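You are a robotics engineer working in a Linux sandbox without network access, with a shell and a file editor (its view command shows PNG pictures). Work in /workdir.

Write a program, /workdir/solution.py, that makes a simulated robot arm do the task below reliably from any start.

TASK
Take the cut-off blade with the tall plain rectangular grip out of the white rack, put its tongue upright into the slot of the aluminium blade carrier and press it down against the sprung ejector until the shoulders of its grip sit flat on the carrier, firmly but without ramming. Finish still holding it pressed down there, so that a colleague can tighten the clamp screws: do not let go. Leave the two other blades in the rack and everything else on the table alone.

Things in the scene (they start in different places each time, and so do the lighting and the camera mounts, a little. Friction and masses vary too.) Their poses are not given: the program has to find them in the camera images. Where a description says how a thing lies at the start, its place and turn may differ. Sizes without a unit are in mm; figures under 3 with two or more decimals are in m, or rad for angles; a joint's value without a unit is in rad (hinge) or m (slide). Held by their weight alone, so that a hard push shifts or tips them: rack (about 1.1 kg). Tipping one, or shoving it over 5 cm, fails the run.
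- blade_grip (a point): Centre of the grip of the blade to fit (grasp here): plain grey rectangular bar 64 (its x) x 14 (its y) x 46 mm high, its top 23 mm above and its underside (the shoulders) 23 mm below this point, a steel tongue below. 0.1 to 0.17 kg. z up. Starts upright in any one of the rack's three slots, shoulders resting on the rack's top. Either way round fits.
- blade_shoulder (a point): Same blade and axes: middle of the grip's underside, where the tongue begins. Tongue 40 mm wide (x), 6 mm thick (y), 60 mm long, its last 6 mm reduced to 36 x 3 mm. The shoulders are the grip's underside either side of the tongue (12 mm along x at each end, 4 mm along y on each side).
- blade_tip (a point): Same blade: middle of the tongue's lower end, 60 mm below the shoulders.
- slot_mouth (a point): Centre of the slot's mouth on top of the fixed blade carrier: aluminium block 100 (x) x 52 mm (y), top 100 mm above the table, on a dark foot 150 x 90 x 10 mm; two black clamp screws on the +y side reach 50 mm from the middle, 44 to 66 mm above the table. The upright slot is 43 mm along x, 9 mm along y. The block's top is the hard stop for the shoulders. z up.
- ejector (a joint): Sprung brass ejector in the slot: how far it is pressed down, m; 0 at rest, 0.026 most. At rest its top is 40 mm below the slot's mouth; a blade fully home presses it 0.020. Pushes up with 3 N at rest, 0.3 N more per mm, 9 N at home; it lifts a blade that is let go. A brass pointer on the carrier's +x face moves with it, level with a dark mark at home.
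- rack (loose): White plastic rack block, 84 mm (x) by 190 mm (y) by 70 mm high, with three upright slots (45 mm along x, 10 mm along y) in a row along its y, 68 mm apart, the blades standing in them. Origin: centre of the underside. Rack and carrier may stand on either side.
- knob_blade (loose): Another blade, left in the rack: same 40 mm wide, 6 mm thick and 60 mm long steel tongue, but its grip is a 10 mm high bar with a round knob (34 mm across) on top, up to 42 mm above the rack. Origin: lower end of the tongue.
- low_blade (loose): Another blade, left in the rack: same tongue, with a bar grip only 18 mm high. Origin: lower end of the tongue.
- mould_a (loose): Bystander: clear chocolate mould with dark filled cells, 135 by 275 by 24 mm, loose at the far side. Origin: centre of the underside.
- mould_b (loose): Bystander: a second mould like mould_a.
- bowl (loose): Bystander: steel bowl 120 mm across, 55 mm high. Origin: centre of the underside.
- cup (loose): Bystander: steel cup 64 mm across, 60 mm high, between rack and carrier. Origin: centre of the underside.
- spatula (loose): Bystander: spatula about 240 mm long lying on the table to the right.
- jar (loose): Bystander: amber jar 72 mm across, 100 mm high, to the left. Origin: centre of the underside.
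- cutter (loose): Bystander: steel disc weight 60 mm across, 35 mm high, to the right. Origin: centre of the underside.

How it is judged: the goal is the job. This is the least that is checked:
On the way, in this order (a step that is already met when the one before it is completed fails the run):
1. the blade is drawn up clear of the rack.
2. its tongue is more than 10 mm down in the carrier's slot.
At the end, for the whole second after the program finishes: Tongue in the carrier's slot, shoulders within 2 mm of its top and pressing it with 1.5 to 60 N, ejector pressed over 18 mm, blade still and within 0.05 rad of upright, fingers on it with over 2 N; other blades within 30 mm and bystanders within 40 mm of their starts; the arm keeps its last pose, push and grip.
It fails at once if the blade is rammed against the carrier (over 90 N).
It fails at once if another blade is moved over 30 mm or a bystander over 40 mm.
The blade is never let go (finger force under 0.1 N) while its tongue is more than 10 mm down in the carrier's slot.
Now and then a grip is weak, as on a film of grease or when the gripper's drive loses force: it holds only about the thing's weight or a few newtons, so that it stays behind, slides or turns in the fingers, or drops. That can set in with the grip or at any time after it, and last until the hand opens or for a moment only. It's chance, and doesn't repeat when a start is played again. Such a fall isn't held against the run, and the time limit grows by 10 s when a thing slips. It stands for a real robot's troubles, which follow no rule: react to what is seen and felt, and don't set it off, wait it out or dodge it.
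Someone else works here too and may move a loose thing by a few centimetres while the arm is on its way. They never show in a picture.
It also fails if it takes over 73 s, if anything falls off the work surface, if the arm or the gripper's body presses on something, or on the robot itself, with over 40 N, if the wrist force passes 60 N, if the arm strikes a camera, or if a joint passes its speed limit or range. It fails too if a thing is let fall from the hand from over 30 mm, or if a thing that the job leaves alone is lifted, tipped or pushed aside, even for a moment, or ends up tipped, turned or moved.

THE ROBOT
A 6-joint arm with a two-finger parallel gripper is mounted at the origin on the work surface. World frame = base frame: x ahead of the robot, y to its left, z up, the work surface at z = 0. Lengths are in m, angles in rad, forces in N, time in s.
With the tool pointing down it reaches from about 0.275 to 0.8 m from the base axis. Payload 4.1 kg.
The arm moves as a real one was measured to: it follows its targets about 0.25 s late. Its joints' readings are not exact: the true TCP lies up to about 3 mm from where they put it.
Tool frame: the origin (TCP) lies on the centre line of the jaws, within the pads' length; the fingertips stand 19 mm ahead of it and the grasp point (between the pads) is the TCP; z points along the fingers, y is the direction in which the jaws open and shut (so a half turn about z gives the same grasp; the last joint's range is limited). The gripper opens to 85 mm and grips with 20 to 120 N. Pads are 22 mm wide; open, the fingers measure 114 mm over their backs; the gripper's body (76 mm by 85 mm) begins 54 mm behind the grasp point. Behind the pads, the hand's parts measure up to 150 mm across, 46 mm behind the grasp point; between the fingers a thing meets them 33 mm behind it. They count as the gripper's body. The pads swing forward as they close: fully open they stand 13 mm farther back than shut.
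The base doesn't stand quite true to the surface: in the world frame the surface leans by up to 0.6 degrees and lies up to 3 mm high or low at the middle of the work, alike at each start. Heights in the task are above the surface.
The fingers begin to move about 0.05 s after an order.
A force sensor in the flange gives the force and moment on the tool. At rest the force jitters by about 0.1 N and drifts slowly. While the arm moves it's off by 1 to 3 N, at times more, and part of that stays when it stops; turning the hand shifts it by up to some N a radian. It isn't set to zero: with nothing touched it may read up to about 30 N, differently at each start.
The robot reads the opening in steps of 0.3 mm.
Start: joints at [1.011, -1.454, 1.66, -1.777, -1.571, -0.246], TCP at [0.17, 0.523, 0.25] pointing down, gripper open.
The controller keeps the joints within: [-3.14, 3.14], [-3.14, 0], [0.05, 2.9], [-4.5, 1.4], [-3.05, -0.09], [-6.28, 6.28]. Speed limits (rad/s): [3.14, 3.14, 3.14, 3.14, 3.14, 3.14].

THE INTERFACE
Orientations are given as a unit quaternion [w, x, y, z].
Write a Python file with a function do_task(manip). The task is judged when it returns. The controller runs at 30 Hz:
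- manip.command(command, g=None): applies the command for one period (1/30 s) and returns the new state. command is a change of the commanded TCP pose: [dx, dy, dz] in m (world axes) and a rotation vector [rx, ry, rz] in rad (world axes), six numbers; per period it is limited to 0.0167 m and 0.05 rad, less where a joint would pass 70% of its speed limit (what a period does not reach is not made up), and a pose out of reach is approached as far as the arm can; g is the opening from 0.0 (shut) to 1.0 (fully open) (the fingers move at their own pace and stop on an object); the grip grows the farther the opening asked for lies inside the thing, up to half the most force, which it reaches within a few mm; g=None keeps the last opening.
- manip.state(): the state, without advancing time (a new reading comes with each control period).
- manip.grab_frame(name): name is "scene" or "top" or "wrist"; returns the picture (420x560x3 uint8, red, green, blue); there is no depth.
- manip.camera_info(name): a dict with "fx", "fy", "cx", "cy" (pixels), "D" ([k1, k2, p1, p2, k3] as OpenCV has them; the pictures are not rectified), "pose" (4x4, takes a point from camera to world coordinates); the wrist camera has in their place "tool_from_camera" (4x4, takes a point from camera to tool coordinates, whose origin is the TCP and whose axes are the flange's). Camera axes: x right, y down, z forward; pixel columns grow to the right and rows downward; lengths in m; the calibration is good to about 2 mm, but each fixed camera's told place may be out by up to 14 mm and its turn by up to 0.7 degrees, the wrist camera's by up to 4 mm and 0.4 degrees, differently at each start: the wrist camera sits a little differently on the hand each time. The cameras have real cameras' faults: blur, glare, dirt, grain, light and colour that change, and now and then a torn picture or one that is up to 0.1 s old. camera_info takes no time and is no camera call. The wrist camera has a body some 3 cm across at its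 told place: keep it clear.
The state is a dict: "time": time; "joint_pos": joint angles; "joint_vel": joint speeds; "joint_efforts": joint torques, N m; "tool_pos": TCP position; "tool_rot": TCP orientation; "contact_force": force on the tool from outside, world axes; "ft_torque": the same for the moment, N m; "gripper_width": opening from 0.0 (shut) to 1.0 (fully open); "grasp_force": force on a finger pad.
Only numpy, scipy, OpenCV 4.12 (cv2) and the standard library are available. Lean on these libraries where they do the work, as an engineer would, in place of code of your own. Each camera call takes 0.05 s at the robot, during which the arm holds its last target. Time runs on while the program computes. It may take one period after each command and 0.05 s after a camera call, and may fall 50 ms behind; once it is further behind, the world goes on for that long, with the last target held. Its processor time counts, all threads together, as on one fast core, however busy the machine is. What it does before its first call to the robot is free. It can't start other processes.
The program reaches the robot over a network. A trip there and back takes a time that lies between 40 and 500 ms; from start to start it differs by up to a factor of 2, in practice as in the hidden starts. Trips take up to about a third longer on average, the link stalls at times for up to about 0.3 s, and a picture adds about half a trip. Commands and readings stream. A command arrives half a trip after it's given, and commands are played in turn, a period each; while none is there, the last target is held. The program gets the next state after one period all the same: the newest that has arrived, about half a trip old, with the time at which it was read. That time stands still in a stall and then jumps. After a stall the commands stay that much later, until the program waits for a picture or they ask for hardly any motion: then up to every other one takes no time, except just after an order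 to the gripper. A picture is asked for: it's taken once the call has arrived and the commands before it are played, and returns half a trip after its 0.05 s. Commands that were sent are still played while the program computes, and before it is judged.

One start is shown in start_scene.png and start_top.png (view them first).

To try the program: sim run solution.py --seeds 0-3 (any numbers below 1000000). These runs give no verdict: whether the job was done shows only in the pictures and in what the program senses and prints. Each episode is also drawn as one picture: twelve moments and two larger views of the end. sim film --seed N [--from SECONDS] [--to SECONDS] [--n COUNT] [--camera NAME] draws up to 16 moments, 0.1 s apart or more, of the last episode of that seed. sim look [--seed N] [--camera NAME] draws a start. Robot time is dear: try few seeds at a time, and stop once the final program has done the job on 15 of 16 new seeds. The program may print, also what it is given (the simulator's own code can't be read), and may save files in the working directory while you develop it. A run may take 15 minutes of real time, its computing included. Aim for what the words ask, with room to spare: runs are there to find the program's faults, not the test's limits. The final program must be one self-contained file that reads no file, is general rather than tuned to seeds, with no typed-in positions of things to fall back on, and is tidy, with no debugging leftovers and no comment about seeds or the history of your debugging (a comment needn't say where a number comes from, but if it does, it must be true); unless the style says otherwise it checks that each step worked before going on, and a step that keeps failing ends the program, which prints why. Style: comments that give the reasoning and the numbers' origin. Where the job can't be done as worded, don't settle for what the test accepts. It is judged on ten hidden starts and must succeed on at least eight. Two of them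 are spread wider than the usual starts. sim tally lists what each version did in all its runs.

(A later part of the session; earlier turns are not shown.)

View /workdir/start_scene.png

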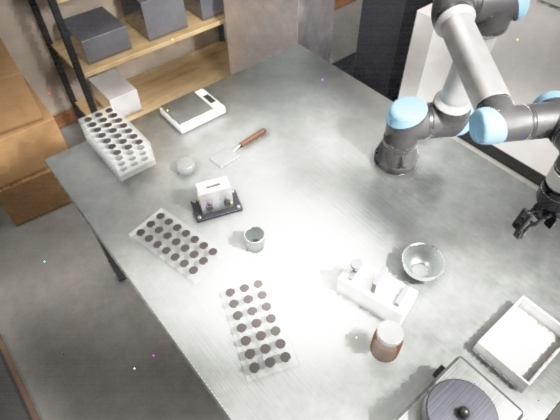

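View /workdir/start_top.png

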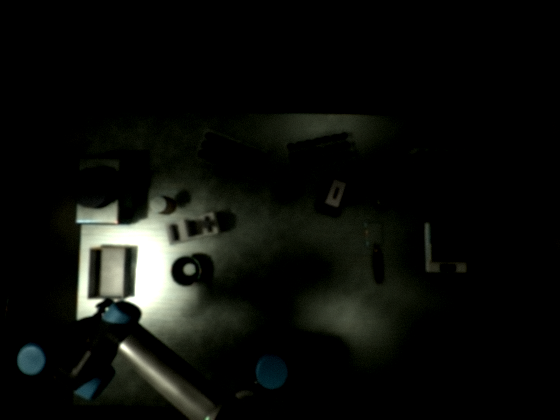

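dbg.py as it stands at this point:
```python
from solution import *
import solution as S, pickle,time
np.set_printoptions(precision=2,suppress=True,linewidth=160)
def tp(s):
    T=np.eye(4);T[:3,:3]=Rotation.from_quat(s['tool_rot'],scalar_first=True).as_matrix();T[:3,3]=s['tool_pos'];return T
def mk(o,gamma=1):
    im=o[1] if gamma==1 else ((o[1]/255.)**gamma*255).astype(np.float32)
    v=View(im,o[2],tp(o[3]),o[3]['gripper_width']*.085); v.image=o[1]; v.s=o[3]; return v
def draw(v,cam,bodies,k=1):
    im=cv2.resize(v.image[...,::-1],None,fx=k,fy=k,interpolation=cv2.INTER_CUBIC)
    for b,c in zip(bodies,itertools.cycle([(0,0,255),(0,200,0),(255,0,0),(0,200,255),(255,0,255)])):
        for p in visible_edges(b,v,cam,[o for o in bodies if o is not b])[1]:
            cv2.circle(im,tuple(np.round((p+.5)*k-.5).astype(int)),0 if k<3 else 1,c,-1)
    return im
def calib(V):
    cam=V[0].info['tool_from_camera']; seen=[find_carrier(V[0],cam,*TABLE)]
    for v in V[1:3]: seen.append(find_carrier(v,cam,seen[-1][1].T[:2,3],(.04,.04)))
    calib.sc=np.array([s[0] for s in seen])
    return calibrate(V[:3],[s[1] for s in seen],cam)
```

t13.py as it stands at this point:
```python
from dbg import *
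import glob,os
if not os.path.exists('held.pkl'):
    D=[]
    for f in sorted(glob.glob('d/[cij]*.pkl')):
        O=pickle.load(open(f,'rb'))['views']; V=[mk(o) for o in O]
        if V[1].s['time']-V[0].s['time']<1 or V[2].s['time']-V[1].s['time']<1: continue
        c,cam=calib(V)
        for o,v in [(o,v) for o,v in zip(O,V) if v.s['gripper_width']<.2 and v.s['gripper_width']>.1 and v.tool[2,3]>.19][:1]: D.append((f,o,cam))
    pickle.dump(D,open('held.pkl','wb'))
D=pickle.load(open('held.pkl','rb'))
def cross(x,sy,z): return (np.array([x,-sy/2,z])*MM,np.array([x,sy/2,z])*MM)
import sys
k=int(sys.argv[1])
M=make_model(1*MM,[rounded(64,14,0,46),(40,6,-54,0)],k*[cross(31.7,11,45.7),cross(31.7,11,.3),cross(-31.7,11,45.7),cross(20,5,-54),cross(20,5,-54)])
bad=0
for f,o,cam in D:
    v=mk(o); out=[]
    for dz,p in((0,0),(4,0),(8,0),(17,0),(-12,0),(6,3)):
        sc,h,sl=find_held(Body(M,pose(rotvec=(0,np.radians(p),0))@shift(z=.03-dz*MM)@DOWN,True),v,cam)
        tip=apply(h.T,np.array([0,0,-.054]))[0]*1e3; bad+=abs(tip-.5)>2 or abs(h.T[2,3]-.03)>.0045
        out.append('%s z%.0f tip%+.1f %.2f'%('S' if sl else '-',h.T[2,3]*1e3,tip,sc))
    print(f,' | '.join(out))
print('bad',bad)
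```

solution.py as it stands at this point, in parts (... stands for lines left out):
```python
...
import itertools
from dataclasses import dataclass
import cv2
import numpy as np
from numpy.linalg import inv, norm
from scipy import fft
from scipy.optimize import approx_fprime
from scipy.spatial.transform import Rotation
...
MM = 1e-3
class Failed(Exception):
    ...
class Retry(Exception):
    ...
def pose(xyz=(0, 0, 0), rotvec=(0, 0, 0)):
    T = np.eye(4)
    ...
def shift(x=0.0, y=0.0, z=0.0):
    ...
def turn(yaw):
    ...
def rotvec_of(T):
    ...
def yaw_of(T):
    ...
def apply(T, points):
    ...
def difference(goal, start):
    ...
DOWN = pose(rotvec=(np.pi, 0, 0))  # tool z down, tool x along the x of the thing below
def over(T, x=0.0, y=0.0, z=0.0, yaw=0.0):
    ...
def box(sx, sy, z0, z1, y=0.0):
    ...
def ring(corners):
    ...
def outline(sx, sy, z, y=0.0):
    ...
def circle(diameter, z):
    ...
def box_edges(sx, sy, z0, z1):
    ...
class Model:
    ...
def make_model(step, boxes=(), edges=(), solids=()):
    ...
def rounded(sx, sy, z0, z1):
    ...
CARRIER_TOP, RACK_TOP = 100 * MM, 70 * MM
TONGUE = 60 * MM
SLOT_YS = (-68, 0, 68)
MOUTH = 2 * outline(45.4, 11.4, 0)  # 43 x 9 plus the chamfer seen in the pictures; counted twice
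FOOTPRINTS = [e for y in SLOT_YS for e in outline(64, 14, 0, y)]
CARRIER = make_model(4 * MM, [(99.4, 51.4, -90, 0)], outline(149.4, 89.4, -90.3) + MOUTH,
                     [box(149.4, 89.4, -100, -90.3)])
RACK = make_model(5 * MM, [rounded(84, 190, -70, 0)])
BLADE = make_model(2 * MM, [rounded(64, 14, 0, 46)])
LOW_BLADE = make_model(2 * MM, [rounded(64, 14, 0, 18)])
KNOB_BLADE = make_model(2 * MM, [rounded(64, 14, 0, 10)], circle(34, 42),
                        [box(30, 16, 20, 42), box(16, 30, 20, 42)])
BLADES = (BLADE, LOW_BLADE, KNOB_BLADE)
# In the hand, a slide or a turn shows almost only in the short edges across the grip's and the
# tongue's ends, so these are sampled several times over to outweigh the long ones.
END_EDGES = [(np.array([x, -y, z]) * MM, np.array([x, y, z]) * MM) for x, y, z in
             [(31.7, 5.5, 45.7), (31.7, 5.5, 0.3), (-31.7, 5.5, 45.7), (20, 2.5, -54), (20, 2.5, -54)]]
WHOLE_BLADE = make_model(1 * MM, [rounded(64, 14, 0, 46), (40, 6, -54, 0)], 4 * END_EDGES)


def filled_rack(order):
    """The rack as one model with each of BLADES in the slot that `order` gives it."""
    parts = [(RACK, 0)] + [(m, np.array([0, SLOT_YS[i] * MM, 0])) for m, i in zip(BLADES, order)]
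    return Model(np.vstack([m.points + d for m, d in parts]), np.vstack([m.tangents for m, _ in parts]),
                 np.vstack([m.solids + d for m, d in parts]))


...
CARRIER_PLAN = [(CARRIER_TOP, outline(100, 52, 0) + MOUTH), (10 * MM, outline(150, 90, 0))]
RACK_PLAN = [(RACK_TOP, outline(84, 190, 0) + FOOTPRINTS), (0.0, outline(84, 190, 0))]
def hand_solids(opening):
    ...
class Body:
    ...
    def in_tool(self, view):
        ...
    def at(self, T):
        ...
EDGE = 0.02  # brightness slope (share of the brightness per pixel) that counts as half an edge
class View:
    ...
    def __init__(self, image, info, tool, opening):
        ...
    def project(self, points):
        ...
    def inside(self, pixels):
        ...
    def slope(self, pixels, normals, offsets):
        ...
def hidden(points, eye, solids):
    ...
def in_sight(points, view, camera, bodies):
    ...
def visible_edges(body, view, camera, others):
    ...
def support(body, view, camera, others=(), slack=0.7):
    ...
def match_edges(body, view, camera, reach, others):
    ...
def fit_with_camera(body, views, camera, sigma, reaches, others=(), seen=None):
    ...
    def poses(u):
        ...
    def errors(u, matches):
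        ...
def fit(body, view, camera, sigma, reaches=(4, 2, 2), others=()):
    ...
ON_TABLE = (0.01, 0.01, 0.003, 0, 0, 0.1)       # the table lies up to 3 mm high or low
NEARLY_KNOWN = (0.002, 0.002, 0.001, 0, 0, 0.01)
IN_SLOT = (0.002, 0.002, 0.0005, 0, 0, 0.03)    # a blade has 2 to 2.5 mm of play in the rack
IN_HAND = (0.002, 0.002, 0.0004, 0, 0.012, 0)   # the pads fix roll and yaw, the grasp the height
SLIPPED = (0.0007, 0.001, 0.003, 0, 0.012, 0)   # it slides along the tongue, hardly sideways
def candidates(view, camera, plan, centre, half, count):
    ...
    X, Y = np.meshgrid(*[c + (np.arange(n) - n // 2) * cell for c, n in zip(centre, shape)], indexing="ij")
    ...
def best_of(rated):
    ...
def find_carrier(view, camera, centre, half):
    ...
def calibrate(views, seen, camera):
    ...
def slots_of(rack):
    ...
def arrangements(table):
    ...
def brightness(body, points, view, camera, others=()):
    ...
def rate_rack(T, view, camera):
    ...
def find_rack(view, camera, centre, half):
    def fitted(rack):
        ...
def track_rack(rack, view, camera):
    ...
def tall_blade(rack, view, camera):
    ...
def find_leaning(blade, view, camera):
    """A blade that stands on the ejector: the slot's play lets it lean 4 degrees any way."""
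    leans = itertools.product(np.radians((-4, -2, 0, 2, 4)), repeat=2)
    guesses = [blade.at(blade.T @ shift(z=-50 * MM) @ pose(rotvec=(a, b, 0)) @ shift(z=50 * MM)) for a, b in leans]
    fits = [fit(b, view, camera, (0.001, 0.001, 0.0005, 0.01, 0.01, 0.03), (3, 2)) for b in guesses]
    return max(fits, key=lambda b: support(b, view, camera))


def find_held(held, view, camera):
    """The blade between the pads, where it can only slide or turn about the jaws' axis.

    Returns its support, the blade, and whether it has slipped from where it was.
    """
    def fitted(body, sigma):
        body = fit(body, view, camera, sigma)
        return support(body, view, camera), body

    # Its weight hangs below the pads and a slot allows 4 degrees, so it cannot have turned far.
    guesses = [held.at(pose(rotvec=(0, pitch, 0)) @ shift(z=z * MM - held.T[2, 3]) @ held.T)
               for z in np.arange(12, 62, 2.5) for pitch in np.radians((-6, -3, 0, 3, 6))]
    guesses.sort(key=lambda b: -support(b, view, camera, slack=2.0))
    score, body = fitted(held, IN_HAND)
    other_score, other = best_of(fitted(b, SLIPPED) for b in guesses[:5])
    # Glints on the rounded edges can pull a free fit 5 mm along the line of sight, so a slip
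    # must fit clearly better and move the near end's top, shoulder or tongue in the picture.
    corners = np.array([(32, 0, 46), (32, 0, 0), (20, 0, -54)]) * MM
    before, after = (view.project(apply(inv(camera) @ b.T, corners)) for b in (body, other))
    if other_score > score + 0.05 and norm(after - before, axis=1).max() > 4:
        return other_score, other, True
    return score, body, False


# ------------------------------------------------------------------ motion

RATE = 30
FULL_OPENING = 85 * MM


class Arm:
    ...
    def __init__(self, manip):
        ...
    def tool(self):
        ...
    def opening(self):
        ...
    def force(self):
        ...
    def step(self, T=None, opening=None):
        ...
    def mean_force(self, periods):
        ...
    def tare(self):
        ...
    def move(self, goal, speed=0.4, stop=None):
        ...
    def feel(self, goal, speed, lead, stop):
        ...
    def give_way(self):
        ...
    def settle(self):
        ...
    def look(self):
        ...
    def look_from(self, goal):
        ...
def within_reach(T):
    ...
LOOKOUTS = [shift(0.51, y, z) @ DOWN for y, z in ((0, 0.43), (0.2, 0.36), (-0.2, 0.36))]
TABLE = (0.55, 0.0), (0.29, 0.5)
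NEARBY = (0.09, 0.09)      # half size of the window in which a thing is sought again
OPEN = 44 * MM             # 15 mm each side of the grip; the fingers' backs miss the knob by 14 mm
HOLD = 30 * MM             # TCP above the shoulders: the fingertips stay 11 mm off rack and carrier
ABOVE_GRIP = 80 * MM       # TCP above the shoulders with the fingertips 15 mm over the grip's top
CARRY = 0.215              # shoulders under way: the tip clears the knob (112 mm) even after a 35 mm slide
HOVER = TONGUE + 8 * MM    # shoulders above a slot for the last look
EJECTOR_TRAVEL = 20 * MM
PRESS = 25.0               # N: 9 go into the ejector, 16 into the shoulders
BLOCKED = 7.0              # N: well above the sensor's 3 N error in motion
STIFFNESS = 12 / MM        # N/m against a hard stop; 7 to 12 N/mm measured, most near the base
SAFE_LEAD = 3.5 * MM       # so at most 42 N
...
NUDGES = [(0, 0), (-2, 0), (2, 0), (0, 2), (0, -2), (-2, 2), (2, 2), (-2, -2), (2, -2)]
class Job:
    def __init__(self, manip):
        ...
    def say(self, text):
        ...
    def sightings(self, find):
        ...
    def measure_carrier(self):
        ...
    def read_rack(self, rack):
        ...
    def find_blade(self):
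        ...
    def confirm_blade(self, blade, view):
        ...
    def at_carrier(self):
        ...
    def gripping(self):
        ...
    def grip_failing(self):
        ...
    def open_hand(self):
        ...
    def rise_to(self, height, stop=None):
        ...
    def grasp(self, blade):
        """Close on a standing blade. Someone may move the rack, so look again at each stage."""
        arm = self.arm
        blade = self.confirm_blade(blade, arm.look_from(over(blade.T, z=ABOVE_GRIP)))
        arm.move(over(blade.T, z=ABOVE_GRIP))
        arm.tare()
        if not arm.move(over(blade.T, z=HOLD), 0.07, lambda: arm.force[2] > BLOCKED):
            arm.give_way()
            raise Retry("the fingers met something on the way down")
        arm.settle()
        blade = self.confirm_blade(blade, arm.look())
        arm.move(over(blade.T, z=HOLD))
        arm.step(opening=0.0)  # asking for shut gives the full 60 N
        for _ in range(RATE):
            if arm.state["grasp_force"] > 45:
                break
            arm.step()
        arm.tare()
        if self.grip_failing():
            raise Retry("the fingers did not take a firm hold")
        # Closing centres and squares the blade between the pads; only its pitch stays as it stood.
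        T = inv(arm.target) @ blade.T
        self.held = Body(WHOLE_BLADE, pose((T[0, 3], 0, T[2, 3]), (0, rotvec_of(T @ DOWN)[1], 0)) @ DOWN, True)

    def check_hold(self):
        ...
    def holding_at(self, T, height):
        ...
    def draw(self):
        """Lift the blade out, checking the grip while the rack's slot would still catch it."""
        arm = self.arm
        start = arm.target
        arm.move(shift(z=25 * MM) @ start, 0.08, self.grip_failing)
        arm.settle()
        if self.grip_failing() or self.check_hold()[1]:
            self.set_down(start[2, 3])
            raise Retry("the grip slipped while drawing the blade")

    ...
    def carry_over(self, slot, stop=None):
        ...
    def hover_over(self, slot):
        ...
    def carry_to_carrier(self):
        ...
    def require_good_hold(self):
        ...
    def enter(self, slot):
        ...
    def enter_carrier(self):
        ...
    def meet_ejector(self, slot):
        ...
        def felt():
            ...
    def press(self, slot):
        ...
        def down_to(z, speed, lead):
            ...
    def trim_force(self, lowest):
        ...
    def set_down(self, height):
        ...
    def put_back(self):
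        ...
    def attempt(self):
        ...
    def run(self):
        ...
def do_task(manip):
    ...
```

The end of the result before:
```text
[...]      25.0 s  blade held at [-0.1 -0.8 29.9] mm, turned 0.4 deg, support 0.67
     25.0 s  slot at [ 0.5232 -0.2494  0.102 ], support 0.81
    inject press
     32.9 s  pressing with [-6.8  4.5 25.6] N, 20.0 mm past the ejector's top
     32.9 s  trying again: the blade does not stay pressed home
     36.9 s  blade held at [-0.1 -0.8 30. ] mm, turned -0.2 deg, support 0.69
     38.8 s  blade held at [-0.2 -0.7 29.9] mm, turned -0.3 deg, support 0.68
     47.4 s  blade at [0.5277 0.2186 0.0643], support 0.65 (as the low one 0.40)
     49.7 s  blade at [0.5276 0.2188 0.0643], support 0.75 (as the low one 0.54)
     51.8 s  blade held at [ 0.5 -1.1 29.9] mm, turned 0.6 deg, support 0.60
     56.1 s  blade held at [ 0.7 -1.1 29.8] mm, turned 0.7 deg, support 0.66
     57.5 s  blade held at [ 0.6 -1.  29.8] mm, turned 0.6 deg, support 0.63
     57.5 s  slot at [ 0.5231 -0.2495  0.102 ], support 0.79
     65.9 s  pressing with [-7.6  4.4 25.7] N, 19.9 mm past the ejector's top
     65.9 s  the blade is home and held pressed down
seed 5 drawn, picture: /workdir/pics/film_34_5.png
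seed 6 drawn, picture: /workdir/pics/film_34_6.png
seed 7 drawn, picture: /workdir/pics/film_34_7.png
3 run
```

```bash
cd /workdir; cat > t14.py <<'E'
from dbg import *
ims=[]
for f in ('k5','j5','i12','k6','k7','c5'):
    V=[mk(o) for o in pickle.load(open(f'd/{f}.pkl','rb'))['views']]
    V=[v for i,v in enumerate(V) if i+1==len(V) or V[i+1].s['time']-v.s['time']>.4 or i>3]; c,cam=calib(V)
    v=[v for v in V if .1<v.s['gripper_width']<.2 and .19<v.tool[2,3]<.21 and norm(v.tool[:2,3]-c.T[:2,3])<.02][0]
    h=fit(Body(WHOLE_BLADE,shift(z=.03)@DOWN,True),v,cam,IN_HAND); c=fit(c,v,cam,NEARLY_KNOWN,others=[h])
    print(f,h.T[:3,3]*1e3,np.degrees(rotvec_of(h.T@DOWN)[1]).round(1),support(h,v,cam))
    a=draw(v,cam,[],8)[1380:2000,1860:2200]; b=draw(v,cam,[h,c],8)[1380:2000,1860:2200]; ims.append(np.vstack([a,b]))
cv2.imwrite('m1.png',np.hstack(ims))
E
python3 t14.py
```

View /workdir/m1.png

```text
k5 [-0.17 -0.42 29.94] 0.4 0.6506388805143722
j5 [-0.19 -0.39 30.  ] -0.6 0.6204983691110947
i12 [ 0.75 -0.61 29.82] 1.2 0.5073470207177442
k6 [-0.05  0.16 30.25] -0.1 0.6002901111878213
k7 [-0.13 -0.78 29.93] 0.4 0.6715217679403055
c5 [ 0.59  0.1  30.02] 0.4 0.5308773267416991
```

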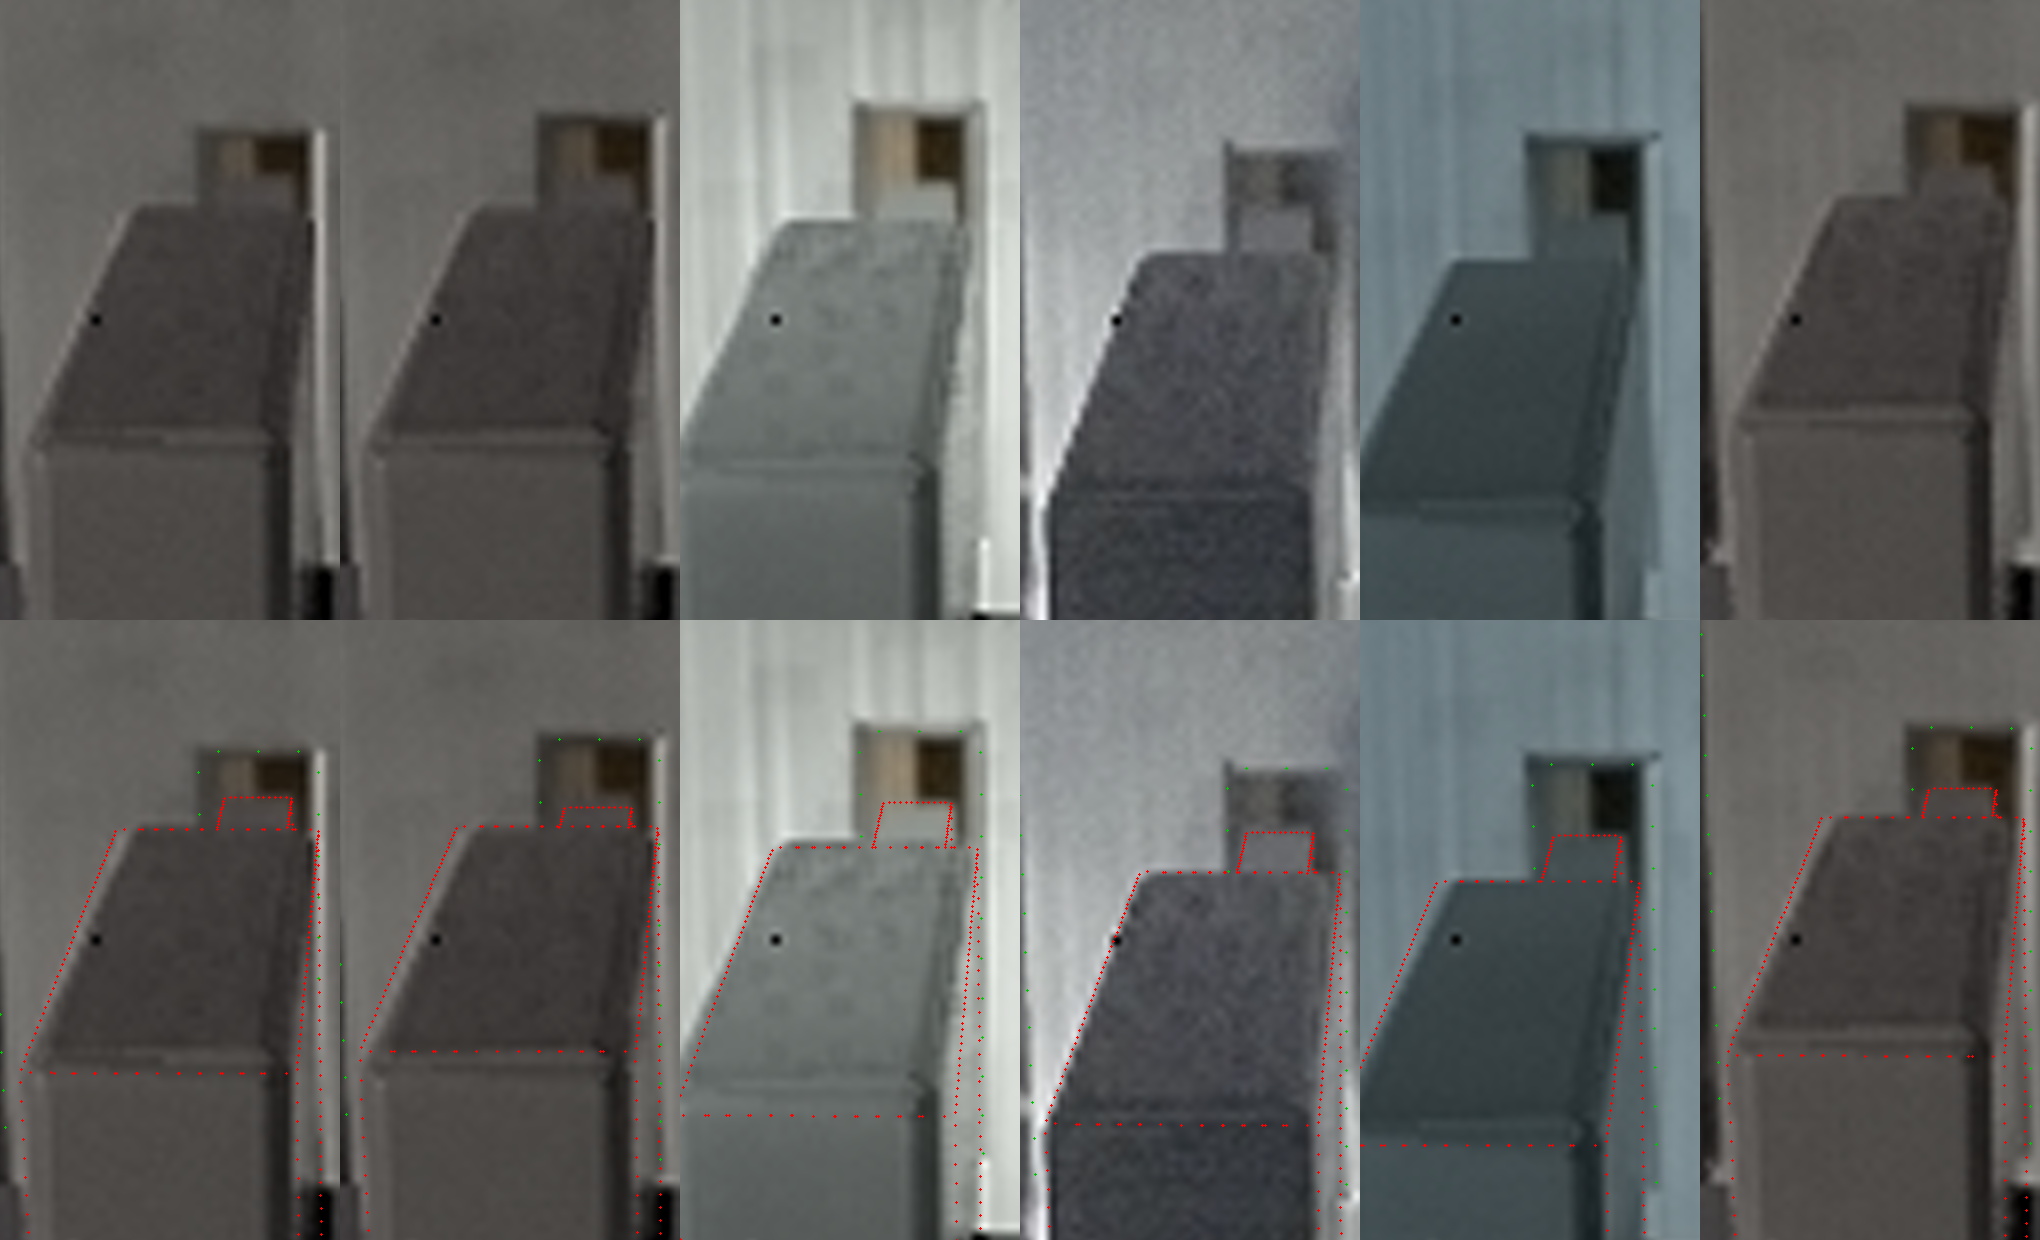

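```bash
cd /workdir; python3 - <<'E'
s=open('solution.py').read()
def rep(a,b):
    global s
    assert s.count(a)==1,a
    s=s.replace(a,b)
def between(a,b,new):
    global s
    i=s.index(a); j=s.index(b,i) if b else len(s); s=s[:i]+new+s[j:]
between("# In the hand, a slide or a turn","def filled_rack",'''

def held_model(end_edges):
    """The whole blade. In the hand, a slide or a turn shows almost only in the short edges across
    its ends, (x, half length, z) in mm, so these are sampled four times over."""
    boxes = [rounded(64, 14, 0, 46), (40, 6, -54, 0)]
    lengthwise = [(a, b) for sizes in boxes for a, b in box_edges(*sizes) if a[1] == b[1]]
    across = [(np.array([x, -y, z]) * MM, np.array([x, y, z]) * MM) for x, y, z in end_edges]
    return make_model(1 * MM, edges=lengthwise + 4 * across, solids=[box(*sizes) for sizes in boxes])


# The shoulder and the tongue's end are crisp and place the tip. The top's ends tell how far the
# blade has slid, but being rounded they are 3 pixels wide: they would spoil the fine fit.
CRISP_ENDS = [(31.7, 6.5, 0.3), (20, 3, -54), (20, 3, -54)]
HELD_BLADE = held_model(CRISP_ENDS)
SLIDING_BLADE = held_model(CRISP_ENDS + [(31.7, 6.5, 45.7), (-31.7, 6.5, 45.7)])


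''')
s=s.replace("WHOLE_BLADE","HELD_BLADE")
between("def find_held(","# ------------------------------------------------------------------ motion",'''def find_held(held, view, camera, others=()):
    """The blade between the pads, where it can only slide or turn about the jaws' axis.

    Returns its support, the blade, and whether it has slipped from where it was.
    """
    def fitted(body, sigma):
        body = fit(body, view, camera, sigma, others=others)
        return support(body, view, camera, others), body

    # Its weight hangs below the pads and a slot allows 4 degrees, so it cannot have turned far.
    probe = Body(SLIDING_BLADE, held.T, held=True)
    guesses = [probe.at(pose(rotvec=(0, pitch, 0)) @ shift(z=z * MM - held.T[2, 3]) @ held.T)
               for z in np.arange(12, 62, 2.5) for pitch in np.radians((-6, -3, 0, 3, 6))]
    guesses.sort(key=lambda b: -support(b, view, camera, others, slack=2.0))
    score, stayed = fitted(probe, IN_HAND)
    other_score, other = best_of(fitted(b, SLIPPED) for b in guesses[:5])
    # Glints on the rounded edges can pull a free fit 5 mm along the line of sight, so a slip
    # must fit clearly better and move the near end's top, shoulder or tongue in the picture.
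    corners = np.array([(32, 0, 46), (32, 0, 0), (20, 0, -54)]) * MM
    before, after = (view.project(apply(inv(camera) @ b.T, corners)) for b in (stayed, other))
    slipped = other_score > score + 0.05 and norm(after - before, axis=1).max() > 4
    return *fitted(held.at(other.T) if slipped else held, IN_HAND), slipped


''')
rep("""        arm.settle()
        if self.grip_failing() or self.check_hold()[1]:
            self.set_down""","""        arm.settle()
        # With the tongue hidden in the rack only a slide can be judged, not a small turn.
        _, held, slipped = find_held(self.held, arm.look(), self.camera, [self.rack])
        if self.grip_failing() or (slipped and held.T[2, 3] > HOLD + 4 * MM):
            self.set_down""")
open('solution.py','w').write(s)
E
cat > t13.py <<'E'
from dbg import *
import glob,sys
for f in sys.argv[1:]:
    V=[mk(o) for o in pickle.load(open(f,'rb'))['views']]
    V=[v for i,v in enumerate(V) if i+1==len(V) or V[i+1].s['time']-v.s['time']>.4 or i>3]; c,cam=calib(V)
    s0,r0=find_rack(V[0],cam,*TABLE); s1,r1=find_rack(V[3],cam,r0.T[:2,3],NEARBY)
    out=[]; h=Body(HELD_BLADE,shift(z=.03)@DOWN,True)
    for v in V:
        if v.s['gripper_width']>.2: h=Body(HELD_BLADE,shift(z=.03)@DOWN,True)
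        elif v.s['gripper_width']>.1 and (v.tool[2,3]>.19 or v.tool[2,3]<.15 and norm(v.tool[:2,3]-c.T[:2,3])>.05):
            draw_=v.tool[2,3]<.15
            sc,h2,sl=find_held(h,v,cam,[r1] if draw_ else ())
            if not draw_: h=h2
            out.append('%s%s z%.0f t%+.1f p%+.1f %.2f'%('d' if draw_ else '','S' if sl else '-',h2.T[2,3]*1e3,apply(h2.T,np.array([0,0,-.054]))[0]*1e3,np.degrees(rotvec_of(h2.T@DOWN)[1]),sc))
    print(f,' | '.join(out))
E
export OMP_NUM_THREADS=1; python3 t13.py d/c[0-5].pkl >o1.txt & python3 t13.py d/c[6-9].pkl d/c1?.pkl > o2.txt & python3 t13.py d/i*.pkl d/j*.pkl >o3.txt & python3 t13.py d/k*.pkl > o4.txt; wait; cat o[1-4].txt
```

```text
d/c0.pkl d- z30 t+0.8 p+0.5 0.75 | d- z30 t+1.9 p+0.1 0.70 | - z30 t+0.4 p+0.4 0.67
d/c1.pkl d- z30 t+1.2 p+0.0 0.71 | d- z30 t+0.8 p-0.3 0.65 | d- z30 t+1.0 p+0.1 0.67 | - z30 t+1.2 p+0.1 0.68
d/c2.pkl dS z29 t+4.7 p+2.8 0.58 | d- z30 t+1.1 p+0.4 0.54 | d- z30 t+0.4 p+0.2 0.54 | - z30 t+0.9 p+0.3 0.64 | - z30 t+1.0 p+0.3 0.66 | d- z30 t+1.6 p+0.3 0.49 | d- z30 t+1.7 p+0.2 0.58 | - z30 t-0.1 p+0.4 0.67 | - z30 t+0.1 p+0.5 0.67
d/c3.pkl d- z30 t+1.2 p+0.4 0.74 | d- z30 t+2.4 p+0.3 0.62 | - z30 t+0.8 p+0.2 0.67 | - z30 t+1.1 p+0.2 0.75 | d- z30 t+1.0 p+0.4 0.74 | d- z30 t+2.0 p+0.3 0.64 | - z30 t+0.8 p+0.2 0.66
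d/c4.pkl d- z30 t+1.1 p+0.3 0.73 | - z30 t+0.3 p+0.4 0.71
d/c5.pkl d- z30 t+0.3 p+0.1 0.56 | - z30 t+1.1 p+0.5 0.57
d/c6.pkl d- z30 t+2.0 p+0.3 0.70 | - z30 t+0.5 p+0.4 0.70
d/c7.pkl d- z30 t+1.6 p+0.4 0.62 | - z30 t+0.5 p+0.3 0.64
d/c8.pkl dS z31 t+5.2 p+2.8 0.67 | - z30 t+0.6 p+0.1 0.76
d/c9.pkl d- z30 t+0.5 p+0.3 0.67 | - z30 t+0.8 p+0.5 0.64
d/c10.pkl d- z30 t+0.2 p+0.1 0.63 | - z30 t+0.6 p+0.3 0.70
d/c11.pkl dS z36 t+6.0 p+4.0 0.58 | dS z36 t+6.1 p+4.1 0.58 | - z30 t-0.2 p-0.3 0.64 | - z30 t-0.3 p-0.5 0.61 | - z30 t-0.5 p-0.6 0.61 | - z30 t-0.5 p-0.6 0.61 | - z30 t-0.5 p-0.7 0.62 | - z30 t-0.5 p-0.7 0.60 | - z30 t-0.5 p-0.7 0.61 | - z30 t-0.5 p-0.7 0.61
d/i11.pkl d- z30 t-0.2 p-0.1 0.63 | - z30 t+0.1 p+0.2 0.70 | - z30 t+0.2 p+0.3 0.73 | - z30 t+0.3 p+0.4 0.73
d/i12.pkl d- z30 t+1.1 p+0.0 0.58 | - z30 t+1.4 p+0.3 0.54 | - z30 t+1.5 p+0.7 0.54 | - z30 t+1.6 p+0.6 0.61
d/i13.pkl d- z30 t+0.4 p+0.3 0.72 | - z30 t+0.5 p+0.4 0.66
d/j4.pkl d- z30 t-0.2 p+0.3 0.78 | - z30 t-0.2 p+0.4 0.77 | d- z30 t+0.7 p+0.2 0.83 | - z30 t+1.0 p+0.4 0.74
d/j5.pkl dS z29 t+1.6 p+1.5 0.78 | - z30 t+0.5 p+0.8 0.66
d/j6.pkl d- z30 t-0.8 p+0.2 0.73 | - z30 t+0.5 p+0.3 0.58 | - z30 t+0.4 p+0.2 0.59
d/j7.pkl d- z30 t+0.4 p+0.3 0.76 | - z30 t+0.5 p+0.4 0.66 | - z30 t+0.6 p+0.3 0.72 | d- z30 t+0.5 p+0.3 0.76 | - z30 t+0.5 p+0.3 0.63
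d/k5.pkl d- z30 t+1.1 p+0.2 0.72 | d- z30 t+0.3 p+0.4 0.76 | - z30 t+0.6 p+0.5 0.71 | - z30 t+0.5 p+0.7 0.64 | - z30 t+0.8 p+0.6 0.71 | - z30 t+0.8 p+0.9 0.67
d/k6.pkl d- z30 t+0.3 p+0.2 0.73 | S z56 t-0.5 p-0.2 0.71 | - z56 t-1.1 p-0.8 0.60 | - z56 t-2.2 p-1.6 0.65 | d- z30 t+0.1 p+0.1 0.73 | d- z30 t+0.1 p+0.2 0.73 | S z32 t-4.5 p-3.7 0.58 | - z32 t-4.8 p-3.8 0.61
d/k7.pkl d- z30 t+0.1 p+0.2 0.75 | - z30 t+0.3 p+0.4 0.68 | - z30 t+0.3 p+0.5 0.65 | - z30 t+0.0 p+0.1 0.70 | d- z30 t+0.9 p+0.4 0.70 | - z30 t+1.1 p+0.5 0.57 | - z30 t+1.1 p+0.6 0.61
```

```bash
cd /workdir; python3 - <<'E'
s=open('solution.py').read()
def rep(a,b):
    global s
    assert s.count(a)==1,a
    s=s.replace(a,b)
rep('''    other_score, other = best_of(fitted(b, SLIPPED) for b in guesses[:5])
''','''    # Turned guesses can borrow edges from the background, so they pay 0.03 of support a degree.
    other_score, other = best_of((s - 0.03 * np.degrees(norm(rotvec_of(b.T @ inv(held.T)))), b)
                                 for s, b in (fitted(g, SLIPPED) for g in guesses[:6]))
''')
open('solution.py','w').write(s)
E
export OMP_NUM_THREADS=1; python3 t13.py d/c[28].pkl d/c11.pkl d/j5.pkl >o1.txt & python3 t13.py d/k6.pkl > o4.txt; wait; cat o[14].txt; sed -n '/^# ---.* motion/,$p' solution.py; wc solution.py; awk 'length>120' solution.py
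```

```text
d/c2.pkl d- z30 t+1.7 p+0.3 0.49 | d- z30 t+1.1 p+0.4 0.54 | d- z30 t+0.4 p+0.2 0.54 | - z30 t+0.9 p+0.3 0.64 | - z30 t+1.0 p+0.3 0.66 | d- z30 t+1.6 p+0.3 0.49 | d- z30 t+1.7 p+0.2 0.58 | - z30 t-0.1 p+0.4 0.67 | - z30 t+0.1 p+0.5 0.67
d/c8.pkl d- z30 t+0.5 p+0.1 0.56 | - z30 t+0.6 p+0.1 0.76
d/c11.pkl d- z30 t-0.5 p-0.2 0.55 | d- z30 t-0.4 p-0.2 0.56 | - z30 t-0.2 p-0.3 0.64 | - z30 t-0.3 p-0.5 0.61 | - z30 t-0.5 p-0.6 0.61 | - z30 t-0.5 p-0.6 0.61 | - z30 t-0.5 p-0.7 0.62 | - z30 t-0.5 p-0.7 0.60 | - z30 t-0.5 p-0.7 0.61 | - z30 t-0.5 p-0.7 0.61
d/j5.pkl d- z30 t+0.0 p+0.3 0.75 | - z30 t+0.5 p+0.8 0.66
d/k6.pkl d- z30 t+0.3 p+0.2 0.73 | S z56 t-0.5 p-0.2 0.71 | - z56 t-1.1 p-0.8 0.60 | - z56 t-2.2 p-1.6 0.65 | d- z30 t+0.1 p+0.1 0.73 | d- z30 t+0.1 p+0.2 0.73 | - z30 t+0.3 p+0.2 0.62 | - z30 t+0.1 p+0.3 0.65
# ------------------------------------------------------------------ motion

RATE = 30
FULL_OPENING = 85 * MM


class Arm:
    """Keeps track of the commanded pose, as the controller only takes changes of it."""

    def __init__(self, manip):
        self.manip = manip
        self.state = manip.state()
        self.target = self.tool
        self.info = manip.camera_info("wrist")
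        self.bias = np.zeros(3)

    @property
    def tool(self):
        T = shift(*self.state["tool_pos"])
        T[:3, :3] = Rotation.from_quat(self.state["tool_rot"], scalar_first=True).as_matrix()
        return T

    @property
    def opening(self):
        return self.state["gripper_width"] * FULL_OPENING

    @property
    def force(self):
        return self.state["contact_force"] - self.bias

    def step(self, T=None, opening=None):
        T = self.target if T is None else T
        g = None if opening is None else opening / FULL_OPENING
        self.state = self.manip.command(difference(T, self.target), g)
        self.target = T

    def mean_force(self, periods):
        readings = []
        for _ in range(periods):
            self.step()
            readings.append(self.force)
        return np.mean(readings, 0)

    def tare(self):
        self.bias = self.bias + self.mean_force(4)

    def move(self, goal, speed=0.4, stop=None):
        """Straight move on a cosine profile, whose peak speed is pi/2 times its mean.

        The peaks stay under the controller's limits (0.5 m/s, 1.5 rad/s), so nothing is cut off;
        the square root holds the acceleration to 1 m/s^2. False if `stop` cut the move short.
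        """
        start = self.target
        d = difference(goal, start)
        length, angle = norm(d[:3]), norm(d[3:])
        n = 1 + int(RATE * max(np.pi / 2 * length / speed, np.pi / 2 * angle / 1.3, 2.2 * np.sqrt(length)))
        for s in (1 - np.cos(np.pi * np.arange(1, n + 1) / n)) / 2:
            if stop and stop():
                return False
            T = pose(rotvec=s * d[3:]) @ start
            T[:3, 3] = start[:3, 3] + s * d[:3]
            self.step(T)
        return True

    def feel(self, goal, speed, lead, stop):
        """Slide straight to the goal, unturned, until `stop` says so; True if the goal is reached.

        Contact is stiff (some 10 N per mm that the target lies beyond it) and is felt up
        to 0.7 s late. So the target never leads the last reported position by more than `lead`:
        that bounds the force whatever the link does.
        """
        line = goal[:3, 3] - self.target[:3, 3]
        left = norm(line)
        direction = line / max(left, 1e-9)
        for _ in range(int(RATE * (3 + 3 * left / speed))):
            if stop():
                return False
            ahead = (self.target[:3, 3] - self.state["tool_pos"]) @ direction
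            if left < 1e-6 and ahead < lead / 2:
                return True
            advance = np.clip(lead - ahead, 0, min(left, speed / RATE))
            left -= advance
            self.step(shift(*direction * advance) @ self.target)
        return False

    def give_way(self):
        """Take back the part of the descent that the arm has not made yet."""
        self.step(shift(z=np.clip(self.tool[2, 3] - self.target[2, 3], 0, 15 * MM)) @ self.target)

    def settle(self):
        """Wait for the arm to arrive; one that is held off by a contact gets its time only."""
        for _ in range(RATE * 3 // 2):
            d = difference(self.target, self.tool)
            if norm(d[:3]) < 0.6 * MM and norm(d[3:]) < 0.003:
                return
            self.step()
        if norm(d[:3]) > 8 * MM or norm(d[3:]) > 0.03:
            self.target = self.tool  # too far off for a contact: the controller cut the move short

    def look(self):
        image = self.manip.grab_frame("wrist")
        if np.mean(image.min(2) > 245) > 0.12:  # washed out: the exposure has not caught up yet
            image = self.manip.grab_frame("wrist")
        self.state = self.manip.state()
        return View(image, self.info, self.tool, self.opening)

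    def look_from(self, goal):
        self.move(goal)
        self.settle()
        return self.look()


def within_reach(T):
    """The pose moved radially into the arm's ring (0.275 to 0.8 m), with a margin."""
    radius = norm(T[:2, 3])
    return shift(*T[:2, 3] * (np.clip(radius, 0.30, 0.76) / radius - 1)) @ T


# ----------------------------------------------------------------- the job

# From the first of these the wrist camera sees the arm's whole reach ahead of the base; the
# others give a second chance under another glare.
LOOKOUTS = [shift(0.51, y, z) @ DOWN for y, z in ((0, 0.43), (0.2, 0.36), (-0.2, 0.36))]
TABLE = (0.55, 0.0), (0.29, 0.5)
NEARBY = (0.09, 0.09)      # half size of the window in which a thing is sought again
OPEN = 44 * MM             # 15 mm each side of the grip; the fingers' backs miss the knob by 14 mm
HOLD = 30 * MM             # TCP above the shoulders: the fingertips stay 11 mm off rack and carrier
ABOVE_GRIP = 80 * MM       # TCP above the shoulders with the fingertips 15 mm over the grip's top
CARRY = 0.215              # shoulders under way: the tip clears the knob (112 mm) even after a 35 mm slide
HOVER = TONGUE + 8 * MM    # shoulders above a slot for the last look
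EJECTOR_TRAVEL = 20 * MM
PRESS = 25.0               # N: 9 go into the ejector, 16 into the shoulders
BLOCKED = 7.0              # N: well above the sensor's 3 N error in motion
STIFFNESS = 12 / MM        # N/m against a hard stop; 7 to 12 N/mm measured, most near the base
SAFE_LEAD = 3.5 * MM       # so at most 42 N
# Shifts (mm) to try if the tongue catches; the slot takes it within 1.5 mm of its centre.
NUDGES = [(0, 0), (-2, 0), (2, 0), (0, 2), (0, -2), (-2, 2), (2, 2), (-2, -2), (2, -2)]


class Job:
    def __init__(self, manip):
        self.arm = Arm(manip)
        self.camera = np.array(self.arm.info["tool_from_camera"])
        self.surveys = []
        self.carrier = self.rack = None
        self.slot = None         # which of the rack's slots is the blade's
        self.neighbours = []     # the two other blades
        self.held = None         # the blade in the tool frame, while it is believed to be held
        self.left_in = None      # "rack" or "carrier", if an attempt has left the blade standing there

    def say(self, text):
        print(f"{self.arm.state['time']:5.1f} s  {text}")

    # -- finding things

    def sightings(self, find):
        """Best guesses from one lookout after another, with the picture each came from."""
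        for i, lookout in enumerate(LOOKOUTS):
            if i == len(self.surveys):
                self.surveys.append(self.arm.look_from(lookout))
            score, body = find(self.surveys[i], self.camera, *TABLE)
            if score > 0.4:
                yield body, self.surveys[i]

    def measure_carrier(self):
        """Find the carrier and, since it is fixed, calibrate the camera's mount on it.

        With the hand turned, a mount error turns along while the carrier does not, so two close
        views a quarter turn apart tell them apart; the far view pins the camera's tilt.
        """
        for rough, survey in self.sightings(find_carrier):
            views, seen = [survey], [rough]
            for yaw in (0.7, -0.7):
                goal = within_reach(over(seen[-1].T, x=-0.05, z=0.09, yaw=yaw))
                for _ in range(2):  # a picture may be spoilt
                    view = self.arm.look_from(goal)
                    score, carrier = find_carrier(view, self.camera, seen[-1].T[:2, 3], (0.04, 0.04))
                    if score > 0.5:
                        views.append(view)
                        seen.append(carrier)
                        break
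                else:
                    break
            if len(views) < 3:
                continue
            carrier, camera = calibrate(views, seen, self.camera)
            scores = [support(carrier, v, camera) for v in views[1:]]
            self.say(f"carrier at {np.round(carrier.T[:3, 3], 4)}, support {np.round(scores, 2)}")
            if min(scores) > 0.5:
                self.carrier, self.camera = carrier, camera
                return
        raise Failed("the carrier was not found")

    def read_rack(self, rack):
        """Look at the rack aslant, where the grips' heights show, and pick out the tall one."""
        inward = -np.sign(rack.T[1, 3]) or 1.0
        for side in (inward, -inward):
            view = self.arm.look_from(within_reach(over(rack.T, x=-0.03, y=side * 0.12, z=0.14)))
            score, found = find_rack(view, self.camera, rack.T[:2, 3], NEARBY)
            if score < 0.55:
                continue
            rack = found
            margin, blade, self.neighbours = tall_blade(rack, view, self.camera)
            self.say(f"rack at {np.round(rack.T[:3, 3], 4)}, score {score:.2f}, blade margin {margin:.2f}")
            if margin > 0.05:
                self.rack = rack
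                self.slot = int(np.argmin([norm(T[:3, 3] - blade.T[:3, 3]) for T in slots_of(rack)]))
                return blade
        return None

    def find_blade(self):
        blade = self.rack and self.read_rack(self.rack)
        if blade:
            return blade
        for rack, _ in self.sightings(find_rack):
            blade = self.read_rack(rack)
            if blade:
                return blade
        raise Failed("the tall blade was not found in the rack")

    def confirm_blade(self, blade, view):
        """The standing blade measured afresh; it has to be there, and be the tall one."""
        if self.at_carrier():
            blade = find_leaning(Body(BLADE, self.carrier.T @ shift(z=EJECTOR_TRAVEL)), view, self.camera)
        else:
            rack, moved = track_rack(self.rack, view, self.camera)
            if moved:
                self.rack = rack
                raise Retry("the rack has been moved")
        blade = fit(blade, view, self.camera, IN_SLOT, (6, 4, 2, 2))
        low = fit(Body(LOW_BLADE, blade.T), view, self.camera, IN_SLOT)
        score, low_score = support(blade, view, self.camera), support(low, view, self.camera)
        self.say(f"blade at {np.round(blade.T[:3, 3], 4)}, support {score:.2f} (as the low one {low_score:.2f})")
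        # From above the two look much alike; once between the fingers they differ plainly.
        between_fingers = view.tool[2, 3] - blade.T[2, 3] < 46 * MM
        if score < 0.4 or score < low_score + (0.0 if between_fingers else -0.1):
            raise Retry("the tall blade is not where it should be")
        return blade

    def at_carrier(self):
        return norm(self.arm.target[:2, 3] - self.carrier.T[:2, 3]) < 30 * MM

    # -- grasping

    def gripping(self):
        """Whether the fingers are on something about 14 mm thick."""
        return 9 * MM < self.arm.opening < 18 * MM

    def grip_failing(self):
        """A sound grip reads 60 N."""
        return not self.gripping() or self.arm.state["grasp_force"] < 20

    def open_hand(self):
        self.arm.step(opening=OPEN)
        for _ in range(RATE):
            if self.arm.opening > OPEN - 5 * MM:
                break
            self.arm.step()
        self.held = None

    def rise_to(self, height, stop=None):
        return self.arm.move(shift(z=max(0.0, height - self.arm.target[2, 3])) @ self.arm.target, 0.2, stop)

    def grasp(self, blade):
        """Close on a standing blade. Someone may move the rack, so look again at each stage."""
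        arm = self.arm
        blade = self.confirm_blade(blade, arm.look_from(over(blade.T, z=ABOVE_GRIP)))
        arm.move(over(blade.T, z=ABOVE_GRIP))
        arm.tare()
        if not arm.move(over(blade.T, z=HOLD), 0.07, lambda: arm.force[2] > BLOCKED):
            arm.give_way()
            raise Retry("the fingers met something on the way down")
        arm.settle()
        blade = self.confirm_blade(blade, arm.look())
        arm.move(over(blade.T, z=HOLD))
        arm.step(opening=0.0)  # asking for shut gives the full 60 N
        for _ in range(RATE):
            if arm.state["grasp_force"] > 45:
                break
            arm.step()
        arm.tare()
        if self.grip_failing():
            raise Retry("the fingers did not take a firm hold")
        # Closing centres and squares the blade between the pads; only its pitch stays as it stood.
        T = inv(arm.target) @ blade.T
        self.held = Body(HELD_BLADE, pose((T[0, 3], 0, T[2, 3]), (0, rotvec_of(T @ DOWN)[1], 0)) @ DOWN, True)

    def check_hold(self):
        """Measure the blade in the hand. Returns the picture, and whether it has or may have slipped."""
        for _ in range(2):  # a picture may be spoilt
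            if not self.gripping():
                raise Retry("the blade has left the hand")
            view = self.arm.look()
            score, held, slipped = find_held(self.held, view, self.camera)
            if score > 0.38:
                self.say(f"blade {'has slipped to' if slipped else 'held at'} {np.round(held.T[:3, 3] / MM, 1)} mm, "
                         f"turned {np.degrees(rotvec_of(held.T @ DOWN)[1]):.1f} deg, support {score:.2f}")
                self.held = held
                return view, slipped
        self.say("the blade is felt in the hand but not made out")
        return view, True

    def holding_at(self, T, height):
        """Tool pose that puts the held blade upright with its shoulders `height` above T."""
        return T @ shift(z=height) @ inv(self.held.T)

    def draw(self):
        """Lift the blade out, checking the grip while the rack's slot would still catch it."""
        arm = self.arm
        start = arm.target
        arm.move(shift(z=25 * MM) @ start, 0.08, self.grip_failing)
        arm.settle()
        # With the tongue hidden in the rack only a slide can be judged, not a small turn.
        _, held, slipped = find_held(self.held, arm.look(), self.camera, [self.rack])
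        if self.grip_failing() or (slipped and held.T[2, 3] > HOLD + 4 * MM):
            self.set_down(start[2, 3])
            raise Retry("the grip slipped while drawing the blade")

    # -- slots

    def carry_over(self, slot, stop=None):
        """Take the blade up and across to high above a slot. False if `stop` cut in."""
        arm = self.arm
        across = self.holding_at(slot, CARRY - slot[2, 3])
        arrived = self.rise_to(across[2, 3], stop) and arm.move(across, 0.35, stop)
        arm.settle()
        return arrived

    def hover_over(self, slot):
        """Come down to just above a slot and measure the blade there. Returns the picture."""
        for _ in range(2):  # after a slip the hover is out by the slip, so once more
            self.arm.move(self.holding_at(slot, HOVER), 0.15)
            self.arm.settle()
            view, slipped = self.check_hold()
            if not slipped:
                break
        return view

    def carry_to_carrier(self):
        """Stop if the grip fades on the way, and go on only if it proves sound.

        A greasy grip still reads its full force, so the blade is also looked at before it is
        brought down: one that has slid would strike the carrier.
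        """
        for _ in range(3):
            arrived = self.carry_over(self.carrier.T, self.grip_failing)
            self.check_hold()
            self.require_good_hold()
            if arrived:
                return
        raise Retry("the grip keeps fading")

    def require_good_hold(self):
        # The pads are 37 mm long: these bounds leave the fingertips room and over half on the grip.
        if self.grip_failing() or not 23 * MM < self.held.T[2, 3] < 44 * MM:
            raise Retry("the blade is not held well enough to press it")

    def enter(self, slot):
        """Feel the tongue's full section (it starts 6 mm up) past the mouth. True if it went in."""
        arm = self.arm
        arm.move(self.holding_at(slot, HOVER - 4 * MM))
        arm.settle()
        arm.tare()
        if arm.feel(self.holding_at(slot, TONGUE - 14 * MM), 0.012, SAFE_LEAD,
                    lambda: arm.force[2] > BLOCKED or not self.gripping()):
            return True
        self.say(f"the tongue did not go in, force {np.round(arm.force, 1)} N")
        arm.give_way()
        arm.move(self.holding_at(slot, HOVER))
        return False

    def enter_carrier(self):
        """Line tongue and slot up from one picture and enter. Returns the slot's pose."""
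        for nudge in NUDGES:
            view = self.hover_over(self.carrier.T)
            self.require_good_hold()
            carrier = fit(self.carrier, view, self.camera, NEARLY_KNOWN, others=[self.held])
            score = support(carrier, view, self.camera, [self.held])
            self.say(f"slot at {np.round(carrier.T[:3, 3], 4)}, support {score:.2f}")
            slot = (carrier if score > 0.4 else self.carrier).T @ shift(*np.array(nudge) * MM)
            if self.enter(slot):
                return slot
        raise Failed("the tongue does not go into the carrier's slot")

    def meet_ejector(self, slot):
        """Go down onto the ejector. Returns the TCP's height at which it was first touched."""
        arm, trace = self.arm, []

        def felt():
            trace.append((arm.state["tool_pos"][2], arm.force[2]))
            return np.mean([f for _, f in trace[-4:]]) > 4.5 or self.grip_failing()

        # Nothing hard lies on this stretch: the spring gives 4.5 N after 5 of its 20 mm, and
        # the arm runs on by no more than the 8 mm lead.
        arm.feel(self.holding_at(slot, 7 * MM), 0.03, 8 * MM, felt)
        for _ in range(6):
            arm.step()
            felt()
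        z, force = np.array(trace).T
        # The spring's law (3 N, and 0.3 N more per mm) is slid along the trace. Comparing
        # variances leaves the sensor's drift out; the lowest touch stands for none felt.
        touches = np.arange(z.min() - 0.5 * MM, z.max() + 0.5 * MM, 0.2 * MM)
        pressed = (touches[:, None] - z) / MM
        touch = touches[np.var(force - (pressed > 0) * (3 + 0.3 * pressed), axis=1).argmin()]
        if self.grip_failing() or touch - z.min() < 2 * MM:
            arm.give_way()
            raise Retry("the grip gives way on the ejector")
        return touch

    def press(self, slot):
        """Press the entered blade home, and check by the ejector's travel that it is."""
        arm = self.arm
        touch = self.meet_ejector(slot)
        # The fingertips, 19 mm ahead of the TCP, must stay off the carrier even if the blade slides.
        lowest = max(touch - EJECTOR_TRAVEL - 8 * MM, slot[2, 3] + 20 * MM)

        def down_to(z, speed, lead):
            # 13 N is more than the ejector gives; the lag then adds some 12 N by itself.
            goal = shift(z=min(0.0, max(z, lowest) - arm.target[2, 3])) @ arm.target
            arm.feel(goal, speed, lead, lambda: arm.force[2] > 13 or self.grip_failing())

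        down_to(touch - EJECTOR_TRAVEL + 1.5 * MM, 0.012, SAFE_LEAD + MM)
        down_to(lowest, 0.003, SAFE_LEAD - 0.5 * MM)
        force = self.trim_force(lowest)
        travel = touch - arm.tool[2, 3]
        self.say(f"pressing with {np.round(arm.force, 1)} N, {travel / MM:.1f} mm past the ejector's top")
        if abs(force - PRESS) > 7 or travel < EJECTOR_TRAVEL - 2 * MM or self.grip_failing():
            raise Retry("the blade does not stay pressed home")

    def trim_force(self, lowest):
        """Bring the push to PRESS in small steps, letting each take effect."""
        arm = self.arm
        for tries_left in range(4, -1, -1):
            arm.mean_force(15)
            force = arm.mean_force(3)[2]
            if abs(force - PRESS) < 4 or force < 11 or not tries_left:  # under 11 N: not on the hard stop
                return force
            dz = np.clip((force - PRESS) / STIFFNESS, -MM, MM)
            arm.step(shift(z=max(dz, lowest - arm.target[2, 3])) @ arm.target)

    def set_down(self, height):
        """Lower the TCP to `height`, or until the shoulders land on the rack, and let go."""
        arm = self.arm
        goal = shift(z=min(0.0, height - arm.target[2, 3])) @ arm.target
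        if not arm.feel(goal, 0.012, SAFE_LEAD, lambda: arm.force[2] > BLOCKED or not self.gripping()):
            arm.give_way()
        self.open_hand()
        self.left_in = "rack"

    def put_back(self):
        """Return the blade to the rack: it may not be let go in the carrier, yet needs a new grip."""
        arm = self.arm
        self.carry_over(slots_of(self.rack)[self.slot], lambda: not self.gripping())
        self.check_hold()
        for nudge in NUDGES:
            view = self.hover_over(slots_of(self.rack)[self.slot])
            self.rack = fit(self.rack, view, self.camera, ON_TABLE, (8, 4, 2, 2), [self.held, *self.neighbours])
            slot = slots_of(self.rack)[self.slot] @ shift(*np.array(nudge) * MM)
            if self.enter(slot):
                # A slipped blade's height is known to some 4 mm, so the last part goes by feel.
                # It stops 4 mm short of the rack with the shoulders, and 5 with the fingertips.
                lowest = max(self.holding_at(slot, 4 * MM)[2, 3], slot[2, 3] + 24 * MM)
                arm.feel(shift(z=lowest + 5 * MM - arm.target[2, 3]) @ arm.target, 0.03, 8 * MM,
                         lambda: arm.force[2] > BLOCKED)
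                self.set_down(lowest)
                return
        raise Failed("the blade does not go back into the rack")

    def attempt(self):
        """One try at the job, from wherever the last one left the hand and the blade."""
        if self.held and self.gripping():
            self.put_back()
        elif self.held and self.at_carrier():
            self.left_in = "carrier"  # the ejector bears its weight, so it stands 20 mm proud
        self.open_hand()
        if self.left_in == "carrier":
            self.rise_to(self.carrier.T[2, 3] + EJECTOR_TRAVEL + ABOVE_GRIP)
            self.grasp(Body(BLADE, self.carrier.T @ shift(z=EJECTOR_TRAVEL)))
            self.left_in = None
        else:
            self.rise_to(RACK_TOP + ABOVE_GRIP + 5 * MM)
            known, self.left_in = self.left_in == "rack", None
            self.grasp(Body(BLADE, slots_of(self.rack)[self.slot]) if known else self.find_blade())
            self.draw()
        self.carry_to_carrier()
        self.press(self.enter_carrier())

    def run(self):
        self.arm.step(opening=OPEN)
        self.measure_carrier()
        for _ in range(6):
            try:
                return self.attempt()
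            except Retry as reason:
                self.say(f"trying again: {reason}")
        raise Failed("six attempts went wrong, for the reasons above")


def do_task(manip):
    job = Job(manip)
    try:
        job.run()
        job.say("the blade is home and held pressed down")
    except Failed as reason:
        job.say(f"giving up: {reason}")
 1003  6243 46095 solution.py
```

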